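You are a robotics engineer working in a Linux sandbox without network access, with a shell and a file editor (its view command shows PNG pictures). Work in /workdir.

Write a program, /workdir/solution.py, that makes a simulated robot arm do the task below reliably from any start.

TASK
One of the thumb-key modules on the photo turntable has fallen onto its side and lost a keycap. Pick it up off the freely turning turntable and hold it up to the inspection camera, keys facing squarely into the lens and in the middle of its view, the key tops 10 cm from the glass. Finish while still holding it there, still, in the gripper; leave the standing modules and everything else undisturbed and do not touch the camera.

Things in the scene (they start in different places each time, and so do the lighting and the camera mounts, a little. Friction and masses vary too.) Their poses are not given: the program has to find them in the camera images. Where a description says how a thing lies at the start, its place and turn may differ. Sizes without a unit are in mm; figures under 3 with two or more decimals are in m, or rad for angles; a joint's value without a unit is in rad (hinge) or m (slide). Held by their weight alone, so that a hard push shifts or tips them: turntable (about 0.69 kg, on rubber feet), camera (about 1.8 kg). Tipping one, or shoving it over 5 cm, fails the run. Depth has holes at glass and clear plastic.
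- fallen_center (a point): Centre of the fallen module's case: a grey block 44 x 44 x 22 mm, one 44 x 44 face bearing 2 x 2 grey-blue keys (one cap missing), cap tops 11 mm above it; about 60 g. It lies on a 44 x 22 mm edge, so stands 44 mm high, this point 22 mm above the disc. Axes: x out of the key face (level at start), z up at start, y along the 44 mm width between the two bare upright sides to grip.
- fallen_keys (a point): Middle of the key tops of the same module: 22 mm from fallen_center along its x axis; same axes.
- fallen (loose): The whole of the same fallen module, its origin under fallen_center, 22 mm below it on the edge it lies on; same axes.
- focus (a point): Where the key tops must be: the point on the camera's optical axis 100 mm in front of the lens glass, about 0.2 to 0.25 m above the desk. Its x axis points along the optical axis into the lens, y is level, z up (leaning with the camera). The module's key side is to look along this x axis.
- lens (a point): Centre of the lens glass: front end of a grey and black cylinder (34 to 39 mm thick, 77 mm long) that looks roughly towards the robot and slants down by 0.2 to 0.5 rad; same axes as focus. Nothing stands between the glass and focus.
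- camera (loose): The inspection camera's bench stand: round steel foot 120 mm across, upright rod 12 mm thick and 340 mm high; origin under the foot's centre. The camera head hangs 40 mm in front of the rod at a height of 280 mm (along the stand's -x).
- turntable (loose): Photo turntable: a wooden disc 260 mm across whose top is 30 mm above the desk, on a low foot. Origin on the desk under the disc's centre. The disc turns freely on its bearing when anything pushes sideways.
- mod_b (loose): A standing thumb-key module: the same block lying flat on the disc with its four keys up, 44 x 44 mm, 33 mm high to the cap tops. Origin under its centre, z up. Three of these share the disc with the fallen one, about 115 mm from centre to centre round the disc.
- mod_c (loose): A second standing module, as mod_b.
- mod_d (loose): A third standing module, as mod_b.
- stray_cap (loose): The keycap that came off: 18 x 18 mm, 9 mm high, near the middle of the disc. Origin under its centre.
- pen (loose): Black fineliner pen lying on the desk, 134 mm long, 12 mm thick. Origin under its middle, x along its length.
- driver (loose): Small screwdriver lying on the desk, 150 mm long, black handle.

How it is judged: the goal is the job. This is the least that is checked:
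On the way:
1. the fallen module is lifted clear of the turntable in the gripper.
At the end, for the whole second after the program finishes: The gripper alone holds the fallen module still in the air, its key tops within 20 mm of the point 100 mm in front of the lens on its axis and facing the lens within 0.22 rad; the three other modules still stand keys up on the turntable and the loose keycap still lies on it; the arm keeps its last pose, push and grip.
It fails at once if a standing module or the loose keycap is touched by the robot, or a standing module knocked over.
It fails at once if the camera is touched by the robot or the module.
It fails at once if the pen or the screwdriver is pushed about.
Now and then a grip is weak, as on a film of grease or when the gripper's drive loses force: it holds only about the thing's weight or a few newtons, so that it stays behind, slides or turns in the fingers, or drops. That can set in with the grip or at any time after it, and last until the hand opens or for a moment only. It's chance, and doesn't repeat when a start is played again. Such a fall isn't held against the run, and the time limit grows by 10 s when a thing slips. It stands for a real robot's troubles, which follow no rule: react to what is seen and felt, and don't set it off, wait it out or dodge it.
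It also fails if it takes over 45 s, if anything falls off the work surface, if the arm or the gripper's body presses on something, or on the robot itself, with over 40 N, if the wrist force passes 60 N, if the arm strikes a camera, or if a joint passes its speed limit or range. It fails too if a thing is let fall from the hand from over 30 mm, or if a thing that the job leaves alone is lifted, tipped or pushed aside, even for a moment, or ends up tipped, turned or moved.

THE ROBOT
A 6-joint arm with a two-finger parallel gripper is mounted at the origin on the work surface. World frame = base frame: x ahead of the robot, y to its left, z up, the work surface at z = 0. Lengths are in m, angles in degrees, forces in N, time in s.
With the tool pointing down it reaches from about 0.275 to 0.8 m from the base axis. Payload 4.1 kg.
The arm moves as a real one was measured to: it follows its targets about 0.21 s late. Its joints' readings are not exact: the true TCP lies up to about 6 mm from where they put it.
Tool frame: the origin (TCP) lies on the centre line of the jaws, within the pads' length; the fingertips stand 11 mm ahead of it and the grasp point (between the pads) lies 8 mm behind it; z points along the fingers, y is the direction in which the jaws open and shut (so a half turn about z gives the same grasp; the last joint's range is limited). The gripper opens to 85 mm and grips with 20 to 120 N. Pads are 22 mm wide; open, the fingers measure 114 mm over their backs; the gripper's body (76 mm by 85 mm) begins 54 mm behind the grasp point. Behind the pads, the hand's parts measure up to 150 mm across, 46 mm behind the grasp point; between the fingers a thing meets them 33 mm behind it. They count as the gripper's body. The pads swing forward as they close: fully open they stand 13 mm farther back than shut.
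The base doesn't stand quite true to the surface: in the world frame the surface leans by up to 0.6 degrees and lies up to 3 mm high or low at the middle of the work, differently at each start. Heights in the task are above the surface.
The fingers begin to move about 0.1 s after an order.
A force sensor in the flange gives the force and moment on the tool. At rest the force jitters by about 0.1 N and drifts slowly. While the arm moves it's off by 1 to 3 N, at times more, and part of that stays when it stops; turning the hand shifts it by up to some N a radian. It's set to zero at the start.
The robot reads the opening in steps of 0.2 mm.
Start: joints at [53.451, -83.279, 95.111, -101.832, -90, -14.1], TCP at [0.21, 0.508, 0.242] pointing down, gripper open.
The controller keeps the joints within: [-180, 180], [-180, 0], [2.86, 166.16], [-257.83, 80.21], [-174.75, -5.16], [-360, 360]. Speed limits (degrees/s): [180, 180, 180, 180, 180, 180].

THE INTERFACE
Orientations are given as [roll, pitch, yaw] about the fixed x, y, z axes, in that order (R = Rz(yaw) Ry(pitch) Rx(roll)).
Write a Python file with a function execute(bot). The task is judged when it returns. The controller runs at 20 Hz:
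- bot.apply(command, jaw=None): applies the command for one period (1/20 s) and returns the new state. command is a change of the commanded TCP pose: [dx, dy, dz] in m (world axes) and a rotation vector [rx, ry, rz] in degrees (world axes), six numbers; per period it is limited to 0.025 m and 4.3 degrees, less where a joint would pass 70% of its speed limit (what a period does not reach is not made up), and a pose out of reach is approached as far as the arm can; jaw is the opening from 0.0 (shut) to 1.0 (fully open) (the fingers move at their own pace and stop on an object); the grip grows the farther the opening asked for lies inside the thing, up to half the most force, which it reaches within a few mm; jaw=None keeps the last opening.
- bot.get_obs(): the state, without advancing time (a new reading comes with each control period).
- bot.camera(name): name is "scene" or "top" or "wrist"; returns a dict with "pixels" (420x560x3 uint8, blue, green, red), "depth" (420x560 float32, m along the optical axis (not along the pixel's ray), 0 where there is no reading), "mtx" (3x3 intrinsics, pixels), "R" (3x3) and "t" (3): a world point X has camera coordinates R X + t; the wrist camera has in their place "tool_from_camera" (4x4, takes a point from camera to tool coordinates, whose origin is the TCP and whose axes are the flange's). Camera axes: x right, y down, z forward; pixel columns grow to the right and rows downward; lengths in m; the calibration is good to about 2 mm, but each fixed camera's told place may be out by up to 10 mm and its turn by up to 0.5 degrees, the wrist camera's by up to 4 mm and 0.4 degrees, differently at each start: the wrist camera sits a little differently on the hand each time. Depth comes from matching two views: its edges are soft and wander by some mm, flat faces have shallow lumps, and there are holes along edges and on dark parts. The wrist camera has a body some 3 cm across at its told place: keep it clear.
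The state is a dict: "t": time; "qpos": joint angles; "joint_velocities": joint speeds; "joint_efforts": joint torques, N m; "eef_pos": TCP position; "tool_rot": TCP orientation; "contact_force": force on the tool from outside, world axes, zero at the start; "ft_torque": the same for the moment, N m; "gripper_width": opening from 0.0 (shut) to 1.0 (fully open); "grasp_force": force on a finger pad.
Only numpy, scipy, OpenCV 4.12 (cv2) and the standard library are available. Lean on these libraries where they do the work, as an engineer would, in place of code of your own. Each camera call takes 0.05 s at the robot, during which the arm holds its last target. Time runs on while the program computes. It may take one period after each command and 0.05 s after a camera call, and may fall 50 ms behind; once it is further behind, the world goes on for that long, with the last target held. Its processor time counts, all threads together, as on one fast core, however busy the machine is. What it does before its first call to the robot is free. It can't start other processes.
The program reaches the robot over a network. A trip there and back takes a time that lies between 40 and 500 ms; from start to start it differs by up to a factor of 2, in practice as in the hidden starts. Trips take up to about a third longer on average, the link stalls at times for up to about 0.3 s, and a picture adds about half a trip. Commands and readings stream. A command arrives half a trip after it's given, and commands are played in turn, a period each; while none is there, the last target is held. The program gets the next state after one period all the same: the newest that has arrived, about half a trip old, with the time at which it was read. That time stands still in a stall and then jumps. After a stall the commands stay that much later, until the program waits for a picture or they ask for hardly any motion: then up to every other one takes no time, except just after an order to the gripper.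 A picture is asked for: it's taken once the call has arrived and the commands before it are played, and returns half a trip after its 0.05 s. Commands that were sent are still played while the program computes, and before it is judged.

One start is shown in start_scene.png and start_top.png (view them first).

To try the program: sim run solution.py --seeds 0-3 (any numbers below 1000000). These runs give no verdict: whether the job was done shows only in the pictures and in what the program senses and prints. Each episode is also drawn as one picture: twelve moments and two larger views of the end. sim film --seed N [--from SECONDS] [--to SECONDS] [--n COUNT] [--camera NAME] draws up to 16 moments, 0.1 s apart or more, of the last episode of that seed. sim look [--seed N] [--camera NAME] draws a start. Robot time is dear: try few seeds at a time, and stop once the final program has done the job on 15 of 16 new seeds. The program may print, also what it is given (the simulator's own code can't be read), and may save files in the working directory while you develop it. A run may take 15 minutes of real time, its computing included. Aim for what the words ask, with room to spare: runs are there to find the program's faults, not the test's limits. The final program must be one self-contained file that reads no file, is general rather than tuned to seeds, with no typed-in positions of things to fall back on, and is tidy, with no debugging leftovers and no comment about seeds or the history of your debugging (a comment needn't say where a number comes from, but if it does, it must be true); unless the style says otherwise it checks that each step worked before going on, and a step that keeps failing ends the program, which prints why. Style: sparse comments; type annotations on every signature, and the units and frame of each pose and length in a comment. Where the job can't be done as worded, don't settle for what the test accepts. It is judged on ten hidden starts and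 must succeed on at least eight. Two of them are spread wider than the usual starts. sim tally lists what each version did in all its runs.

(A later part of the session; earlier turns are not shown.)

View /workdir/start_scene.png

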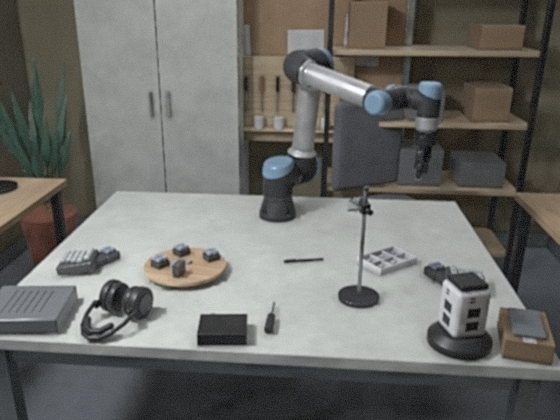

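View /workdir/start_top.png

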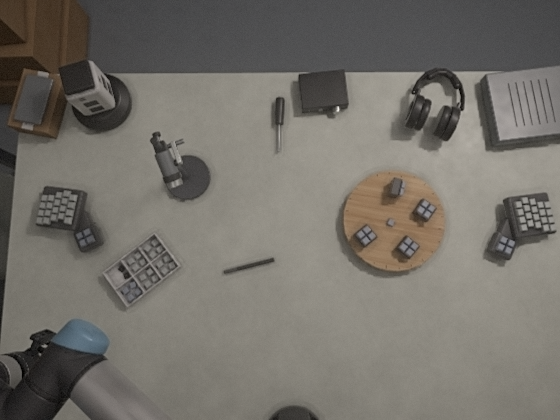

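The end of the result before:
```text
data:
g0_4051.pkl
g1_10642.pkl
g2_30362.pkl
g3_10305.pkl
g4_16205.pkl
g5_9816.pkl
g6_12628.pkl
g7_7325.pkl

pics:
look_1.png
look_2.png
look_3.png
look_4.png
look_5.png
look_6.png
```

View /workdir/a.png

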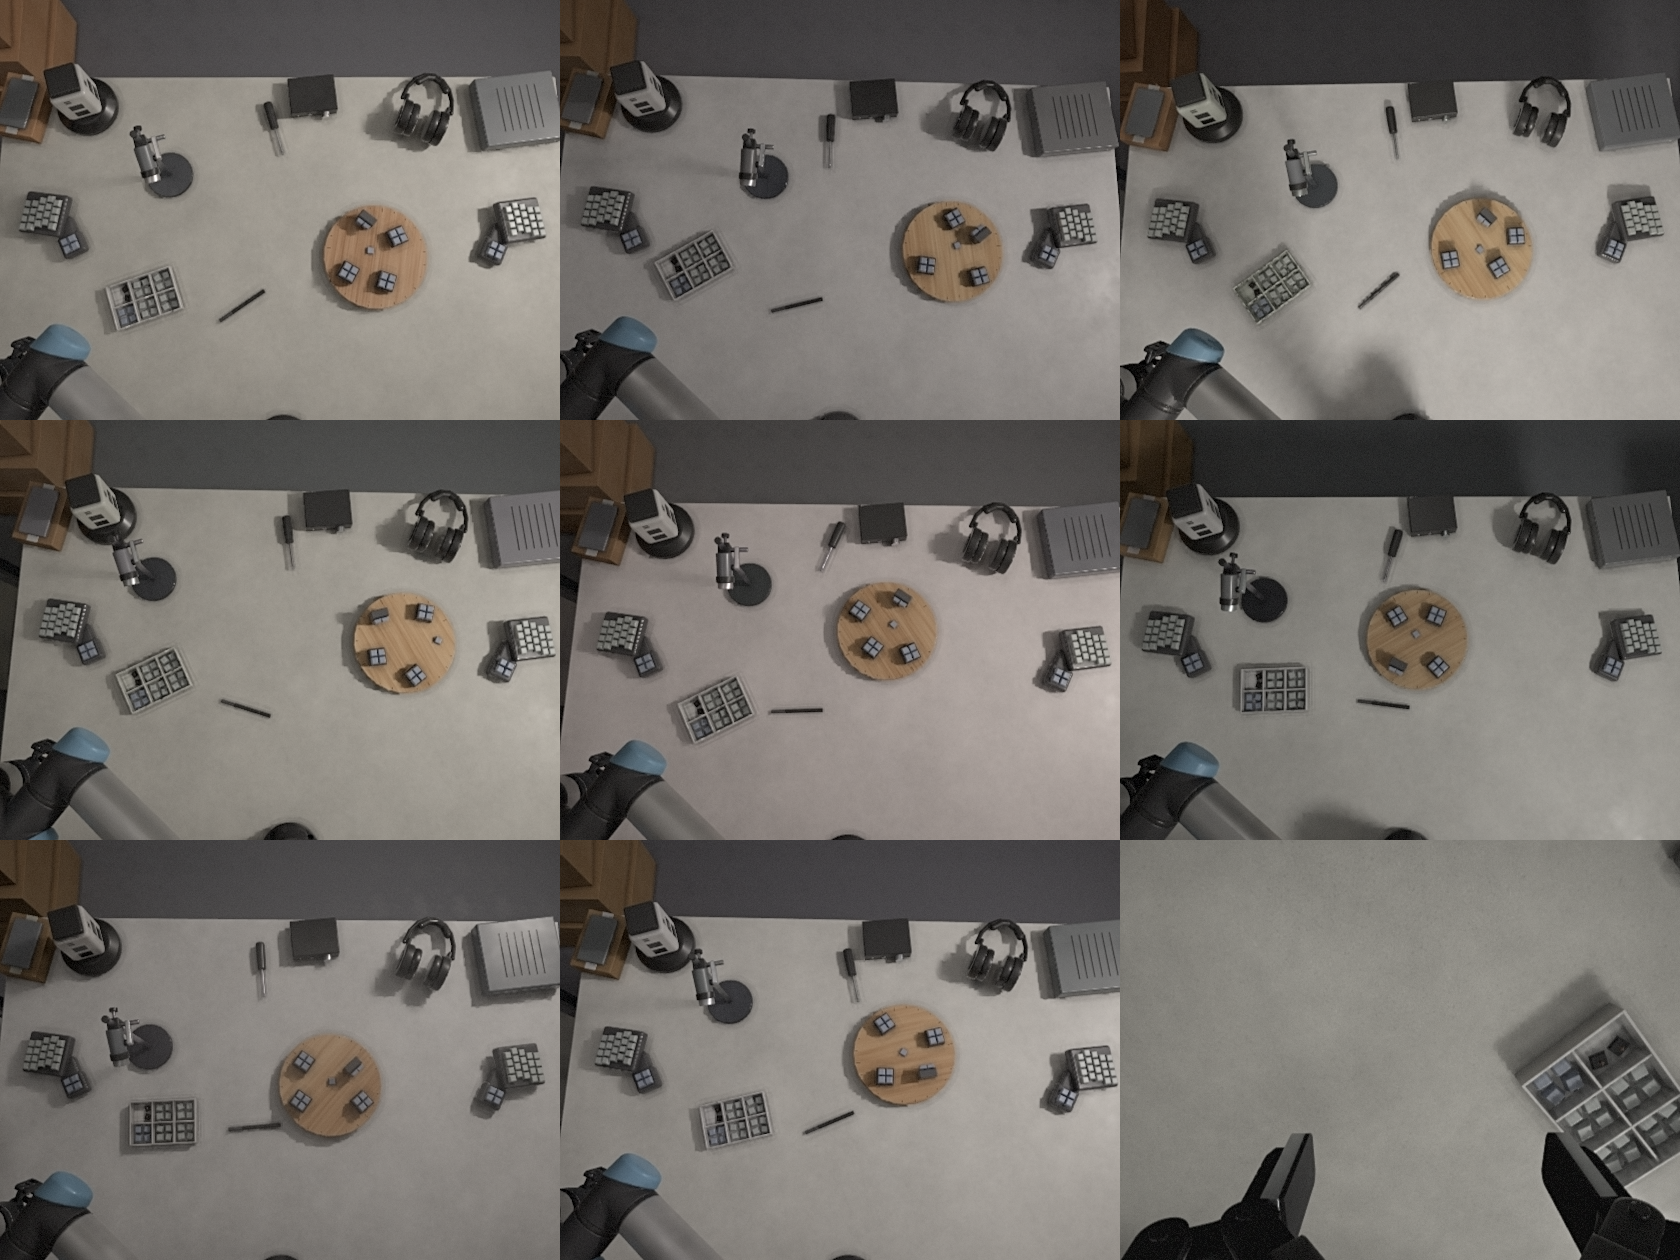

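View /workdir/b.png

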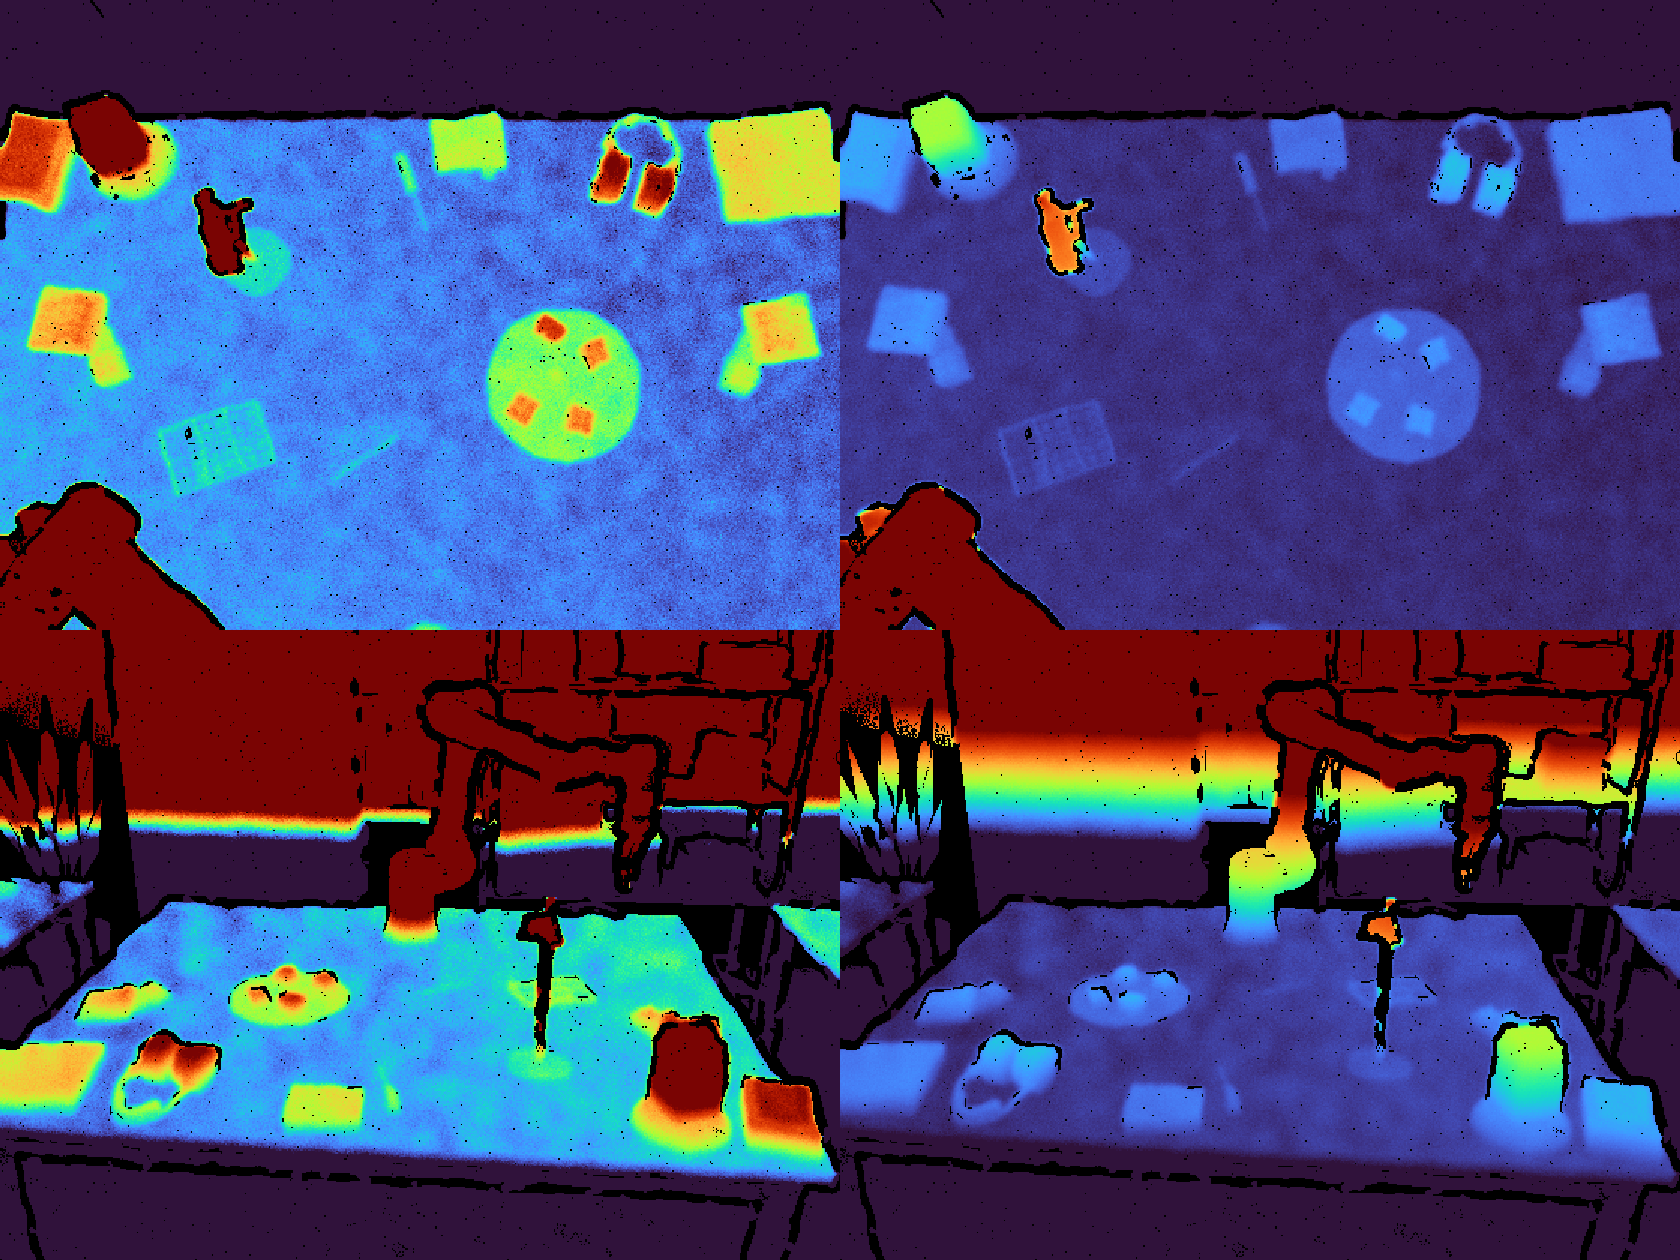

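```bash
cd /workdir; cat > base.py <<'E'
import numpy as np, cv2
from scipy import ndimage
from scipy.spatial.transform import Rotation as Rot
def cloud(c,T):
    v,u=np.mgrid[:420,:560];K=c['mtx'];z=c['depth']
    P=np.stack([(u-K[0,2])/K[0,0]*z,(v-K[1,2])/K[1,1]*z,z],-1)
    P=P@T[:3,:3].T+T[:3,3]; P[z==0]=np.nan
    return P
def fixedT(c):
    T=np.eye(4);T[:3,:3]=c['R'].T;T[:3,3]=-c['R'].T@c['t'];return T
def toolT(o):
    T=np.eye(4);T[:3,:3]=Rot.from_euler('xyz',o['tool_rot'],degrees=True).as_matrix();T[:3,3]=o['eef_pos'];return T
def coarse(c):
    P=cloud(c,fixedT(c)).reshape(-1,3);P=P[np.isfinite(P[:,0])]
    Q=P[np.abs(P[:,2])<.03][::10]
    A=np.c_[Q[:,:2],np.ones(len(Q))];k=np.ones(len(Q),bool)
    for tol in(.012,.006,.004,.004):
        co=np.linalg.lstsq(A[k],Q[k,2],rcond=None)[0];k=np.abs(A@co-Q[:,2])<tol
    h=P[:,2]-P[:,:2]@co[:2]-co[2]
    g=.005;ij=((P[:,:2]-[0,-.8])/g).astype(int);ok=(ij>=0).all(1)&(ij<[200,320]).all(1)
    def grid(m):
        G=np.zeros((200,320),'f4');G[ij[ok&m,0],ij[ok&m,1]]=1;return G
    r=np.hypot(*np.mgrid[-32:33,-32:33])*g
    ker=(r<.127)/np.sum(r<.127)-((r>.135)&(r<.155))/np.sum((r>.135)&(r<.155))
    S=cv2.filter2D(grid((h>.02)&(h<.085)),-1,ker)
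    tt=(np.array(np.unravel_index(S.argmax(),S.shape))+.5)*g+[0,-.8]
    lab,n=ndimage.label(ndimage.binary_dilation(grid((h>.235)&(h<.36)),iterations=2))
    L=np.zeros(len(P),int);L[ok]=lab[ij[ok,0],ij[ok,1]]
    heads=[(np.median(P[(L==i)&(h>.235)&(h<.36)],0),((L==i)&(h>.235)&(h<.36)).sum()) for i in range(1,n+1)]
    m=(np.hypot(*(P[:,:2]-tt).T)<.13)&(h>.068)&(h<.09)
    return co,tt,S.max(),heads,np.median(P[m],0),m.sum()
class Arm:
    def __init__(s,bot):
        s.bot=bot;s.o=bot.get_obs();s.T=toolT(s.o)
    def step(s,T,jaw=None):
        d=np.r_[T[:3,3]-s.T[:3,3],Rot.from_matrix(T[:3,:3]@s.T[:3,:3].T).as_rotvec(degrees=True)]
        s.o=s.bot.apply(d,jaw);s.T=T.copy()
    def move(s,p,R,v=.35,w=65,jaw=None):
        T0=s.T.copy();rv=Rot.from_matrix(R@T0[:3,:3].T).as_rotvec()
        n=int(np.ceil(20*max(.3,1.5*np.linalg.norm(p-T0[:3,3])/(v*1.3),1.5*np.degrees(np.linalg.norm(rv))/(w*1.3))))
        for i in range(1,n+1):
            a=i/n;a=a*a*(3-2*a);T=np.eye(4);T[:3,3]=T0[:3,3]+a*(p-T0[:3,3]);T[:3,:3]=Rot.from_rotvec(a*rv).as_matrix()@T0[:3,:3]
            s.step(T,jaw)
    def wait(s,n,jaw=None):
        for i in range(n):s.step(s.T,jaw)
def down(yaw,tilt=0):
    return Rot.from_euler('ZYX',[yaw,-tilt,np.pi]).as_matrix()
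E
python - <<'E'
from base import *
import pickle,glob
np.set_printoptions(precision=3,suppress=True)
for f in sorted(glob.glob('data/g*')):
    print(coarse(pickle.load(open(f,'rb'))['top']))
E
```

```text
(array([-0.002,  0.007,  0.007]), array([ 0.463, -0.233]), np.float32(0.99901235), [(array([0.146, 0.403, 0.33 ]), np.int64(1)), (array([0.252, 0.364, 0.309]), np.int64(5)), (array([0.275, 0.486, 0.341]), np.int64(278)), (array([0.312, 0.415, 0.311]), np.int64(5)), (array([0.652, 0.278, 0.296]), np.int64(870))], array([ 0.55 , -0.208,  0.076]), np.int64(150))
(array([0.006, 0.009, 0.002]), array([ 0.482, -0.288]), np.float32(0.99463695), [(array([0.135, 0.244, 0.292]), np.int64(3)), (array([0.165, 0.428, 0.318]), np.int64(6)), (array([0.206, 0.344, 0.246]), np.int64(5)), (array([0.218, 0.314, 0.351]), np.int64(6)), (array([0.268, 0.488, 0.34 ]), np.int64(391)), (array([0.254, 0.38 , 0.257]), np.int64(1)), (array([0.262, 0.354, 0.336]), np.int64(1)), (array([0.64 , 0.2  , 0.297]), np.int64(741))], array([ 0.521, -0.347,  0.075]), np.int64(170))
(array([-0.011,  0.007,  0.001]), array([ 0.473, -0.182]), np.float32(0.99096256), [(array([0.13 , 0.262, 0.301]), np.int64(2)), (array([0.146, 0.431, 0.311]), np.int64(3)), (array([0.254, 0.498, 0.332]), np.int64(409)), (array([0.227, 0.595, 0.256]), np.int64(3)), (array([0.279, 0.377, 0.339]), np.int64(2)), (array([0.62 , 0.242, 0.285]), np.int64(745))], array([ 0.548, -0.193,  0.065]), np.int64(91))
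(array([ 0.008, -0.003,  0.001]), array([ 0.532, -0.292]), np.float32(0.9985185), [(array([0.101, 0.222, 0.263]), np.int64(4)), (array([0.102, 0.461, 0.268]), np.int64(1)), (array([0.115, 0.438, 0.317]), np.int64(3)), (array([0.122, 0.205, 0.355]), np.int64(3)), (array([0.144, 0.444, 0.251]), np.int64(1)), (array([0.164, 0.403, 0.349]), np.int64(2)), (array([0.205, 0.318, 0.33 ]), np.int64(2)), (array([0.216, 0.366, 0.248]), np.int64(2)), (array([0.227, 0.334, 0.345]), np.int64(3)), (array([0.261, 0.478, 0.335]), np.int64(266)), (array([0.285, 0.37 , 0.302]), np.int64(12)), (array([0.309, 0.419, 0.303]), np.int64(3)), (array([0.657, 0.358, 0.293]), np.int64(834))], array([ 0.593, -0.219,  0.077]), np.int64(115))
(array([-0.009, -0.001, -0.004]), array([ 0.583, -0.093]), np.float32(0.9985185), [(array([0.122, 0.238, 0.309]), np.int64(1)), (array([0.131, 0.448, 0.32 ]), np.int64(2)), (array([0.155, 0.271, 0.31 ]), np.int64(4)), (array([0.253, 0.49 , 0.322]), np.int64(353)), (array([0.303, 0.41 , 0.296]), np.int64(8)), (array([0.283, 0.377, 0.31 ]), np.int64(3)), (array([0.68 , 0.27 , 0.278]), np.int64(778))], array([ 0.659, -0.126,  0.063]), np.int64(115))
(array([-0.001,  0.009, -0.003]), array([ 0.547, -0.032]), np.float32(0.99463695), [(array([0.134, 0.464, 0.253]), np.int64(1)), (array([0.151, 0.42 , 0.324]), np.int64(4)), (array([0.21 , 0.332, 0.313]), np.int64(8)), (array([0.263, 0.486, 0.337]), np.int64(314)), (array([0.252, 0.363, 0.299]), np.int64(10)), (array([0.295, 0.387, 0.299]), np.int64(10)), (array([0.627, 0.356, 0.286]), np.int64(800))], array([0.473, 0.016, 0.068]), np.int64(106))
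(array([-0.006, -0.005,  0.009]), array([ 0.492, -0.123]), np.float32(0.99237496), [(array([0.137, 0.403, 0.335]), np.int64(1)), (array([0.204, 0.359, 0.276]), np.int64(1)), (array([0.224, 0.378, 0.271]), np.int64(1)), (array([0.259, 0.483, 0.334]), np.int64(338)), (array([0.237, 0.35 , 0.35 ]), np.int64(1)), (array([0.269, 0.406, 0.244]), np.int64(1)), (array([0.276, 0.381, 0.316]), np.int64(1)), (array([0.297, 0.407, 0.364]), np.int64(3)), (array([0.559, 0.335, 0.29 ]), np.int64(884))], array([ 0.534, -0.177,  0.078]), np.int64(91))
(array([ 0.01 ,  0.008, -0.004]), array([ 0.573, -0.133]), np.float32(0.99385643), [(array([0.114, 0.453, 0.313]), np.int64(9)), (array([0.126, 0.392, 0.311]), np.int64(3)), (array([0.148, 0.402, 0.339]), np.int64(2)), (array([0.161, 0.291, 0.285]), np.int64(3)), (array([0.2  , 0.323, 0.301]), np.int64(3)), (array([0.258, 0.483, 0.337]), np.int64(297)), (array([0.241, 0.375, 0.282]), np.int64(5)), (array([0.671, 0.319, 0.294]), np.int64(815))], array([ 0.52 , -0.186,  0.072]), np.int64(165))
```

```bash
cd /workdir; cat base.py > ex1.py; cat >> ex1.py <<'E'
import pickle,os
def execute(bot):
    a=Arm(bot);top=bot.camera('top');w=bot.camera('wrist');E=w['tool_from_camera']
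    co,tt,_,heads,fal,_=coarse(top)
    head=max([h for h in heads if h[0][0]>.4],key=lambda h:h[1])[0]
    out={'top':top,'views':[],'head':head,'fal':fal,'tt':tt}
    def look(tg,d,R):
        p=tg-d*(R@E[:3,2])-R@E[:3,3]
        a.move(p,R);a.wait(12);c=bot.camera('wrist');a.wait(1);out['views'].append((c,a.o))
        print(round(a.o['t'],2),p.round(3),(a.o['eef_pos']-p).round(4),a.o['qpos'].round(0))
    az=np.arctan2(head[1],head[0])
    look(head,.27,down(az,np.radians(75)))
    look(head,.26,down(az,np.radians(45)))
    look(head,.26,down(az,np.radians(15)))
    look(head,.26,down(az+np.pi/2,np.radians(30)))
    look(head,.26,down(az+np.pi/2,np.radians(70)))
    a.move(a.T[:3,3]+[0,-.1,.05],down(az))
    fal[2]-=.02
    look(fal,.28,down(0,0))
    look(fal,.22,down(0,np.radians(-10)))
    pickle.dump(out,open(f'data/e{len(os.listdir("data"))}.pkl','wb'))
E
sim run ex1.py --seeds 0-1; ls data pics
python - <<'E'
import pickle,glob,cv2,numpy as np
for i,f in enumerate(sorted(glob.glob('data/e*'))):
    d=pickle.load(open(f,'rb'));V=[c for c,o in d['views']]
    def dep(c):
        a=cv2.applyColorMap(np.clip((c['depth']-.15)/.2*255,0,255).astype('u1'),cv2.COLORMAP_TURBO);a[c['depth']==0]=0;return a
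    r=[np.hstack([c['pixels'],dep(c)]) for c in V];r.append(r[0]*0)
    cv2.imwrite(f'e{i}.png',np.hstack([np.vstack(r[:4]),np.vstack(r[4:])]))
E
```

View /workdir/e0.png

```text
seed 0: ran (16.52 s)
  peaks (forces smoothed over 0.04 s; joint_speed as a share of its limit): {'wrist_N': 1.39, 'joint_speed': 0.65}
  printed:
    2.79 [0.548 0.225 0.331] [-0.      0.0001 -0.    ] [  -2.  -88.  135. -210.  -66.   -7.]
    4.23 [0.583 0.24  0.376] [-0.0036 -0.0022 -0.0069] [   4.  -95.  113. -156.  -75.  -13.]
    5.66 [0.63  0.26  0.405] [-0.0048 -0.0028 -0.0079] [   9.  -79.   74. -105.  -85.  -13.]
    8.18 [0.683 0.23  0.394] [-0.0048 -0.0028 -0.0079] [  -4.  -51.   30.  -52.  -59. -122.]
    9.82 [0.702 0.184 0.335] [-0.0049 -0.0028 -0.0079] [ -13.  -28.   11.   -6.  -39. -161.]
    13.94 [ 0.555 -0.215  0.188] [-0.0048 -0.0028 -0.0078] [ -36.  -78.   99. -116.  -87.  -36.]
    15.12 [ 0.549 -0.215  0.133] [-0.0049 -0.0028 -0.0078] [ -34.  -71.   97. -112.  -93.  -34.]
seed 1: ran (17.11 s)
  peaks (forces smoothed over 0.04 s; joint_speed as a share of its limit): {'wrist_N': 1.4, 'joint_speed': 0.65}
  printed:
    2.97 [0.513 0.193 0.32 ] [-0.  0.  0.] [  -7.  -93.  142. -212.  -62.   -8.]
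    4.47 [0.548 0.207 0.365] [-0.0041 -0.0025 -0.0079] [  -0. -101.  120. -157.  -73.  -14.]
    5.94 [0.596 0.226 0.394] [-0.0047 -0.0027 -0.0082] [   6.  -85.   83. -108.  -85.  -14.]
    8.57 [0.648 0.194 0.383] [-0.0047 -0.0027 -0.0082] [  -7.  -60.   47.  -58.  -59. -123.]
    10.3 [0.666 0.147 0.324] [-0.0047 -0.0027 -0.0082] [ -17.  -41.   37.  -18.  -41. -162.]
    14.34 [ 0.552 -0.202  0.179] [-0.0046 -0.0027 -0.0082] [ -35.  -78.  102. -118.  -87.  -35.]
    15.62 [ 0.546 -0.202  0.123] [-0.0047 -0.0027 -0.0082] [ -33.  -71.   99. -114.  -93.  -33.]
seed 0 drawn, picture: /workdir/pics/film_10_0.png
seed 1 drawn, picture: /workdir/pics/film_10_1.png
2 run
data:
e8.pkl
e9.pkl
g0_4051.pkl
g1_10642.pkl
g2_30362.pkl
g3_10305.pkl
g4_16205.pkl
g5_9816.pkl
g6_12628.pkl
g7_7325.pkl

pics:
film_10_0.png
film_10_1.png
look_1.png
look_2.png
look_3.png
look_4.png
look_5.png
look_6.png
```

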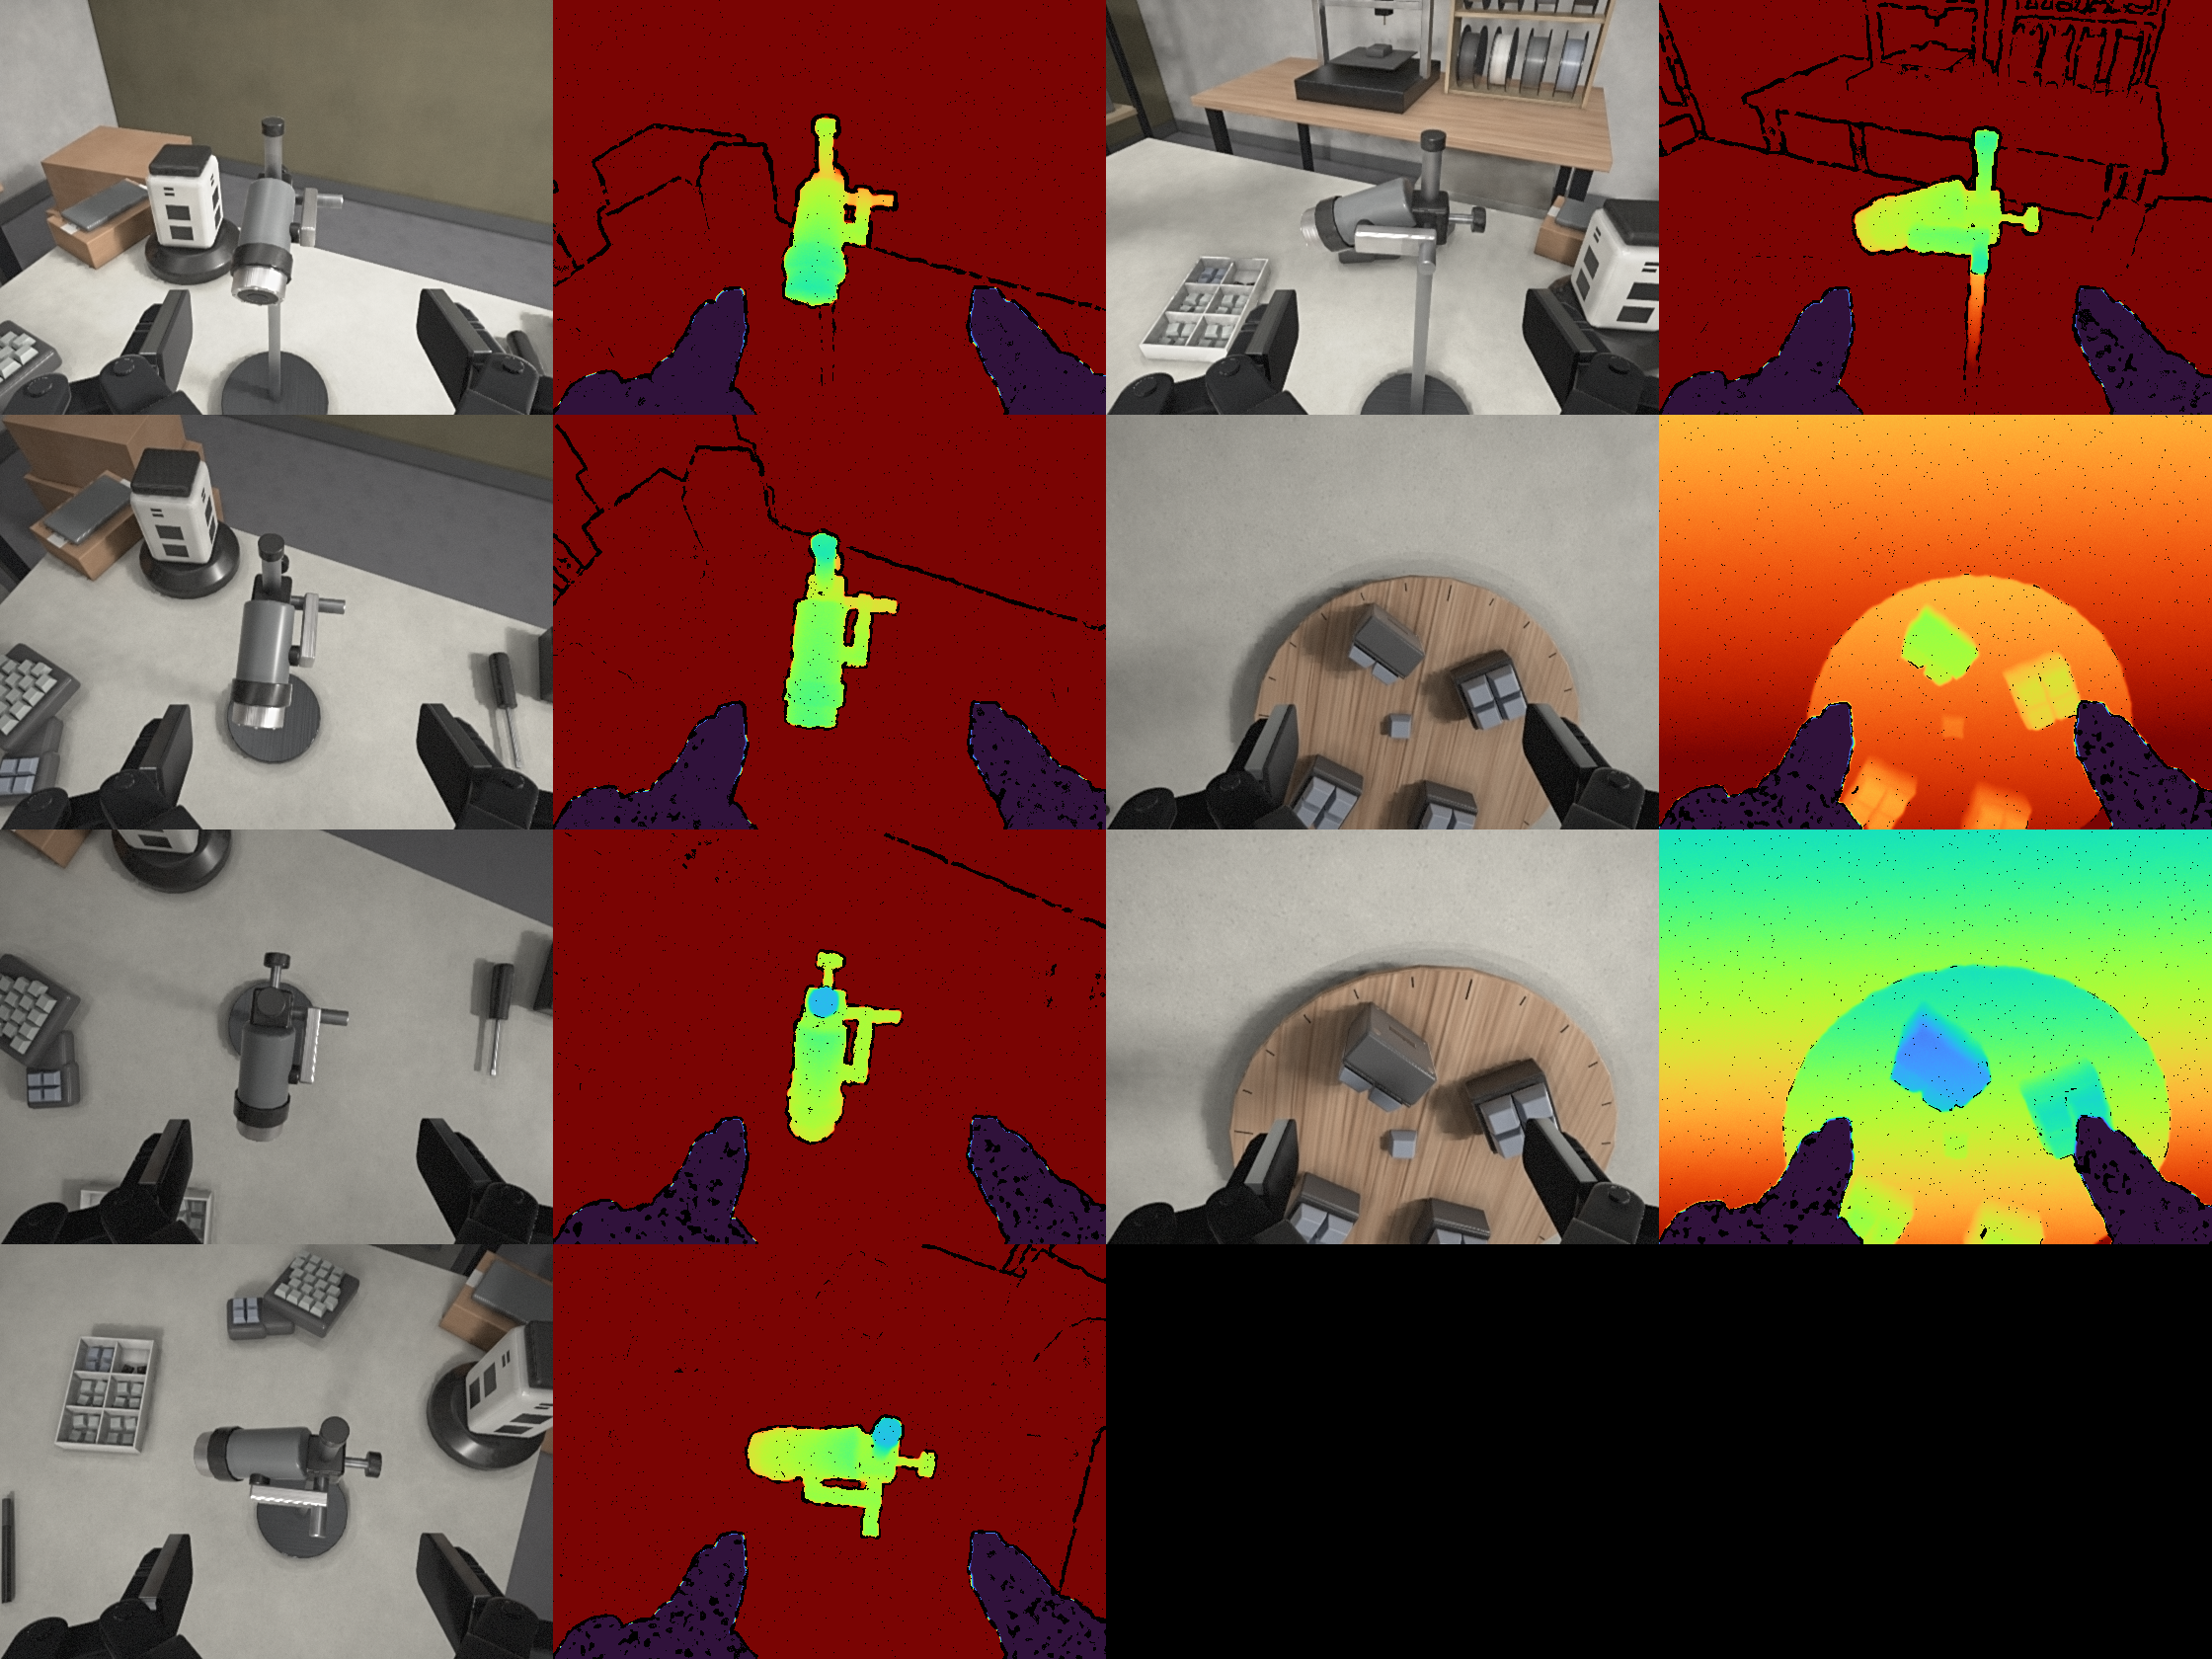

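```bash
cd /workdir; cat > k.py <<'E'
from base import *
import pickle,glob
np.set_printoptions(precision=4,suppress=True)
def fk(q,d,a):
    T=np.eye(4)
    for qi,di,ai,al in zip(np.radians(q),d,a,np.radians([90,0,0,90,-90,0])):
        c,s,ca,sa=np.cos(qi),np.sin(qi),np.cos(al),np.sin(al)
        T=T@np.array([[c,-s*ca,s*sa,ai*c],[s,c*ca,-c*sa,ai*s],[0,sa,ca,di],[0,0,0,1]])
    return T
O=[o for f in sorted(glob.glob('data/e*')) for c,o in pickle.load(open(f,'rb'))['views']]
from scipy.optimize import least_squares
def res(x):
    return np.concatenate([np.diag([-1,-1,1])@fk(o['qpos'],[x[0],0,0,x[1],x[2],x[3]],[0,x[4],x[5],0,0,0])[:3,3]-o['eef_pos'] for o in O])
r=least_squares(res,[.16,.13,.1,.25,-.425,-.39]);print(r.x,abs(r.fun).max());x=r.x
for o in O[:3]:print(np.linalg.inv(np.diag([-1,-1,1,1])@fk(o['qpos'],[x[0],0,0,x[1],x[2],x[3]],[0,x[4],x[5],0,0,0]))@toolT(o))
rows=[]
for f in sorted(glob.glob('data/e*')):
    d=pickle.load(open(f,'rb'));im=np.zeros((500,1600,3),'u1')
    for (c,o),col in zip(d['views'],[(0,0,255),(0,255,0),(255,80,0),(0,255,255),(255,0,255)]):
        P=cloud(c,toolT(o)@c['tool_from_camera']).reshape(-1,3)-d['head'];P=P[np.linalg.norm(P,axis=1)<.085]
        for (i,j,off) in((0,1,400),(0,2,1200)):
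            u=(P[:,i]*4000+off).astype(int);v=(250-P[:,j]*4000).astype(int);k=(v>=0)&(v<500);im[v[k],u[k]]=col
    rows.append(im)
cv2.imwrite('a.png',np.vstack(rows))
d=pickle.load(open('data/e8.pkl','rb'));e=pickle.load(open('data/e9.pkl','rb'))
cv2.imwrite('b.png',np.vstack([np.hstack([cv2.resize(x['views'][i][0]['pixels'][110:330,170:390],None,fx=3,fy=3,interpolation=cv2.INTER_CUBIC) for i in(0,4,6)]) for x in(d,e)]))
E
python k.py
```

View /workdir/a.png

View /workdir/b.png

```text
[ 0.163   0.134   0.1     0.2624 -0.425  -0.392 ] 4.677258580443322e-11
[[ 0.  1.  0. -0.]
 [-1.  0.  0.  0.]
 [ 0.  0.  1. -0.]
 [ 0.  0.  0.  1.]]
[[ 0.  1. -0.  0.]
 [-1.  0. -0. -0.]
 [-0.  0.  1.  0.]
 [ 0.  0.  0.  1.]]
[[ 0.  1. -0. -0.]
 [-1.  0. -0.  0.]
 [-0.  0.  1. -0.]
 [ 0.  0.  0.  1.]]
```

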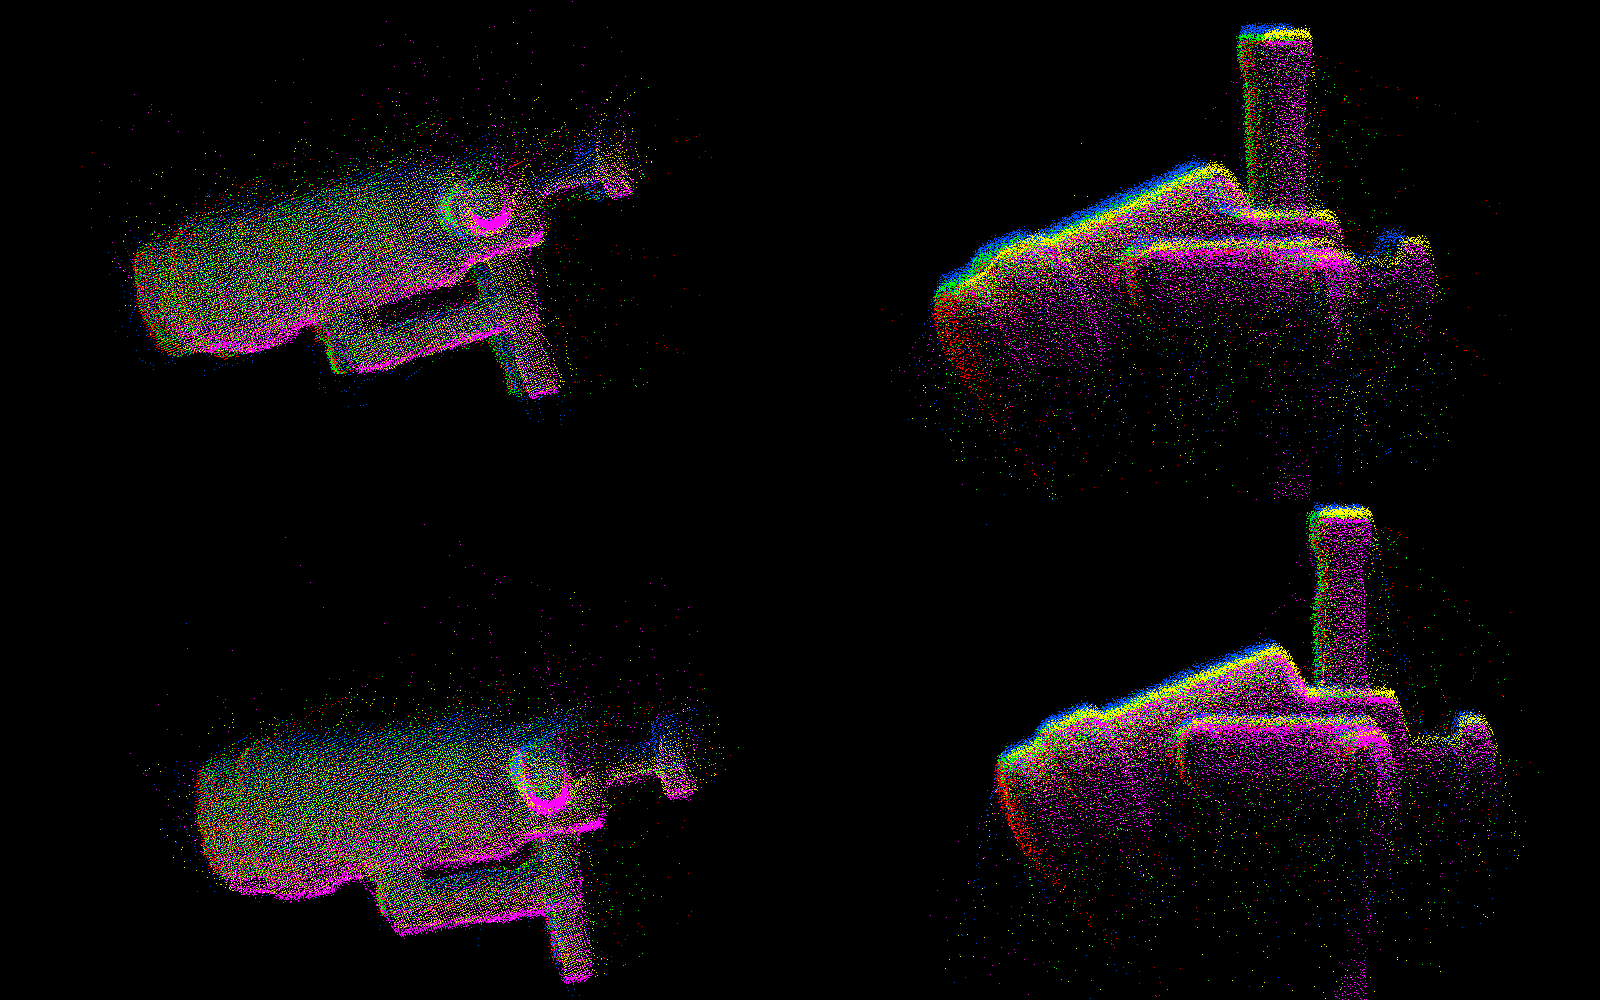

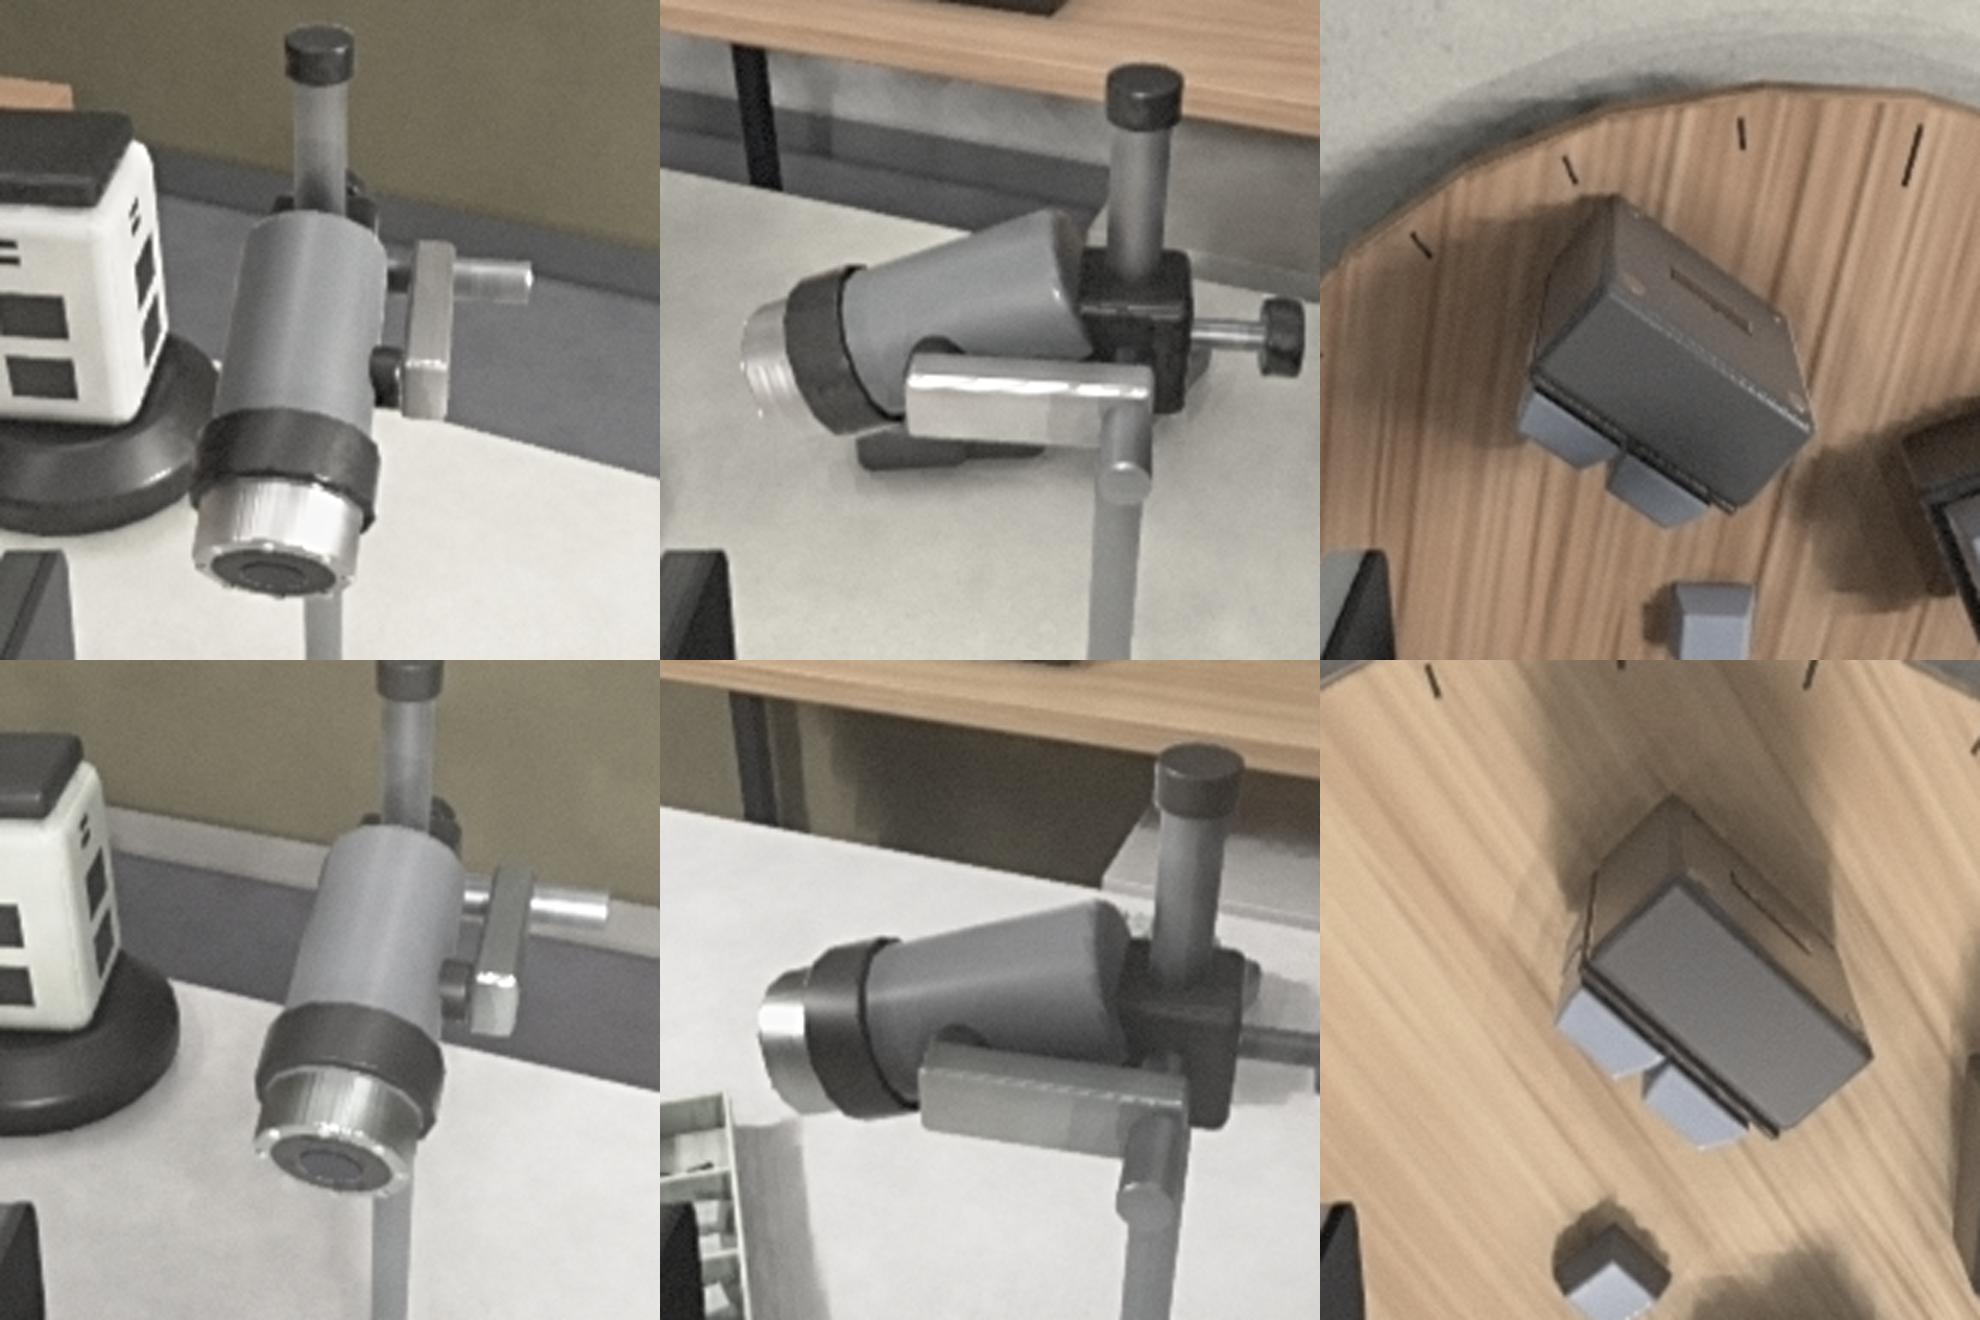

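```bash
cd /workdir; cat > h.py <<'E'
from base import *
import pickle,glob,time
from scipy.optimize import least_squares
np.set_printoptions(precision=4,suppress=True,linewidth=150)
def cyl(s,r,s0,s1,R):
    a=np.abs(s-(s0+s1)/2)-(s1-s0)/2;b=r-R
    return np.hypot(np.maximum(a,0),np.maximum(b,0))+np.minimum(np.maximum(a,b),0)
def sdf(x,P,g):
    R=Rot.from_euler('ZY',[x[3],-x[4]]).as_matrix();Q=(P-x[:3])@R;s=Q[:,0];r=np.hypot(Q[:,1],Q[:,2])
    d=np.minimum.reduce([cyl(s,r,0,.03,g[0]),cyl(s,r,g[1],g[2],g[3]),cyl(s,r,.02,g[6],g[4])])
    rod=x[:3]+g[5]*R[:,0]+.04*np.array([np.cos(x[3]),np.sin(x[3]),0])
    U=P-rod
    return np.minimum(d,cyl(U[:,2],np.hypot(U[:,0],U[:,1]),-.28,.06,.006))
g0=np.array([.016,.012,.024,.0195,.017,.047,.077])
for f in sorted(glob.glob('data/e*')):
    d=pickle.load(open(f,'rb'));C=[]
    for c,o in d['views'][:5]:
        P=cloud(c,toolT(o)@c['tool_from_camera'])[::2,::2].reshape(-1,3);C.append(P[np.linalg.norm(P-d['head'],axis=1)<.09])
    az=np.arctan2(d['head'][1],d['head'][0]);x0=np.r_[d['head']-[.055*np.cos(az),.055*np.sin(az),.03],az,.35]
    P=np.vstack(C)
    x=least_squares(sdf,x0,args=(P,g0),loss='cauchy',f_scale=.003,x_scale=[1,1,1,20,20]).x
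    r=least_squares(lambda y:sdf(y[:5],P,y[5:]),np.r_[x,g0],loss='arctan',f_scale=.002);print('all',r.x)
    for idx in([0],[1],[2],[3],[4],[0,1],[0,2],[1,2],[0,1,2,3,4]):
        P=np.vstack([C[i] for i in idx]);t=time.time()
        x=least_squares(sdf,x0,args=(P,g0),loss='cauchy',f_scale=.003,x_scale=[1,1,1,20,20]).x
        r=least_squares(sdf,x,args=(P,g0),loss='arctan',f_scale=.002,x_scale=[1,1,1,20,20]);x=r.x
        R=Rot.from_euler('ZY',[x[3],-x[4]]).as_matrix()
        print(idx,x,x[:3]-.1*R[:,0],(abs(r.fun)<.002).mean().round(2),len(P),round(time.time()-t,2))
    for c,o in d['views'][5:]:
        P=cloud(c,c['tool_from_camera']).reshape(-1,3)
        P=P[(P[:,2]<.01)&(P[:,2]>-.035)&(abs(P[:,0])<.02)]
        for sg in(1,-1):
            Q=P[P[:,1]*sg>0];k=Q[(abs(Q[:,0])<.006)&(Q[:,2]>-.025)&(Q[:,2]<-.008)]
            print(sg,np.median(k[:,1]),np.percentile(Q[:,2],99),np.percentile(Q[:,0],[5,95]),np.percentile(abs(Q[Q[:,2]>-.015][:,1]),[5,95]))
E
python h.py
```

```text
all [0.593  0.2661 0.2698 0.288  0.4106 0.0154 0.0134 0.0289 0.0187 0.0163 0.0463 0.0811]
[0] [0.5934 0.2659 0.2682 0.2941 0.4069] [0.5055 0.2393 0.2287] 0.76 2248 0.03
[1] [0.5918 0.2657 0.2693 0.29   0.4087] [0.5039 0.2394 0.2296] 0.73 2554 0.04
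[2] [0.5926 0.2662 0.2714 0.2831 0.4069] [0.5044 0.2406 0.2319] 0.64 2437 0.04
[3] [0.5974 0.267  0.2704 0.2853 0.4064] [0.5093 0.2412 0.2309] 0.63 2604 0.04
[4] [0.5971 0.2711 0.2699 0.1391 0.3441] [0.5039 0.258  0.2361] 0.48 2734 0.08
[0, 1] [0.5928 0.2658 0.2688 0.2924 0.412 ] [0.5051 0.2394 0.2288] 0.73 4802 0.06
[0, 2] [0.5935 0.2662 0.269  0.2909 0.4406] [0.5068 0.2403 0.2263] 0.59 4685 0.08
[1, 2] [0.5925 0.2661 0.2703 0.2866 0.4121] [0.5046 0.2402 0.2302] 0.67 4991 0.07
[0, 1, 2, 3, 4] [0.5942 0.2667 0.2699 0.2899 0.4084] [0.5063 0.2404 0.2302] 0.56 12577 0.35
1 0.045356385322617924 0.0032687611248705677 [-0.0111  0.009 ] [0.0447 0.0618]
-1 -0.040491298449239495 0.002474967069787136 [-0.0102  0.009 ] [0.04   0.0567]
1 0.04530726304858758 0.001196930667597206 [-0.0113  0.009 ] [0.0446 0.0621]
-1 -0.0405120076886452 0.00254964523944246 [-0.0109  0.009 ] [0.0401 0.0569]
all [0.5748 0.226  0.265  0.1263 0.3859 0.0174 0.0135 0.0279 0.0207 0.0179 0.0453 0.0785]
[0] [0.5744 0.226  0.265  0.1607 0.3712] [0.4824 0.2111 0.2288] 0.77 2129 0.03
[1] [0.5727 0.2259 0.266  0.1582 0.3679] [0.4805 0.2112 0.2301] 0.74 2536 0.13
[2] [0.5738 0.2256 0.2678 0.1687 0.3693] [0.4818 0.21   0.2317] 0.67 2600 0.05
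[3] [0.5834 0.1946 0.2978 0.4159 0.231 ] [0.4943 0.1552 0.2749] 0.25 2825 0.25
[4] [0.5876 0.1924 0.2827 0.426  0.5732] [0.5111 0.1577 0.2285] 0.35 3233 0.32
[0, 1] [0.5738 0.2261 0.2657 0.1589 0.3723] [0.4818 0.2113 0.2293] 0.74 4665 0.11
[0, 2] [0.5742 0.2261 0.2661 0.1618 0.3883] [0.4828 0.2112 0.2283] 0.66 4729 0.07
[1, 2] [0.5732 0.2259 0.2668 0.16   0.3725] [0.4813 0.2111 0.2304] 0.7 5136 0.11
[0, 1, 2, 3, 4] [0.5743 0.2258 0.2665 0.1234 0.3714] [0.4818 0.2144 0.2302] 0.57 13323 0.51
1 0.04115425990398976 0.0034231546831379783 [-0.0103  0.0095] [0.0405 0.0561]
-1 -0.04450728690285546 0.002273825257987111 [-0.0099  0.0095] [0.0439 0.0587]
1 0.041104101236600805 0.0008658105086239401 [-0.0104  0.0094] [0.0405 0.0567]
-1 -0.044563636996430976 0.001433930418936267 [-0.0098  0.0096] [0.0439 0.0594]
```

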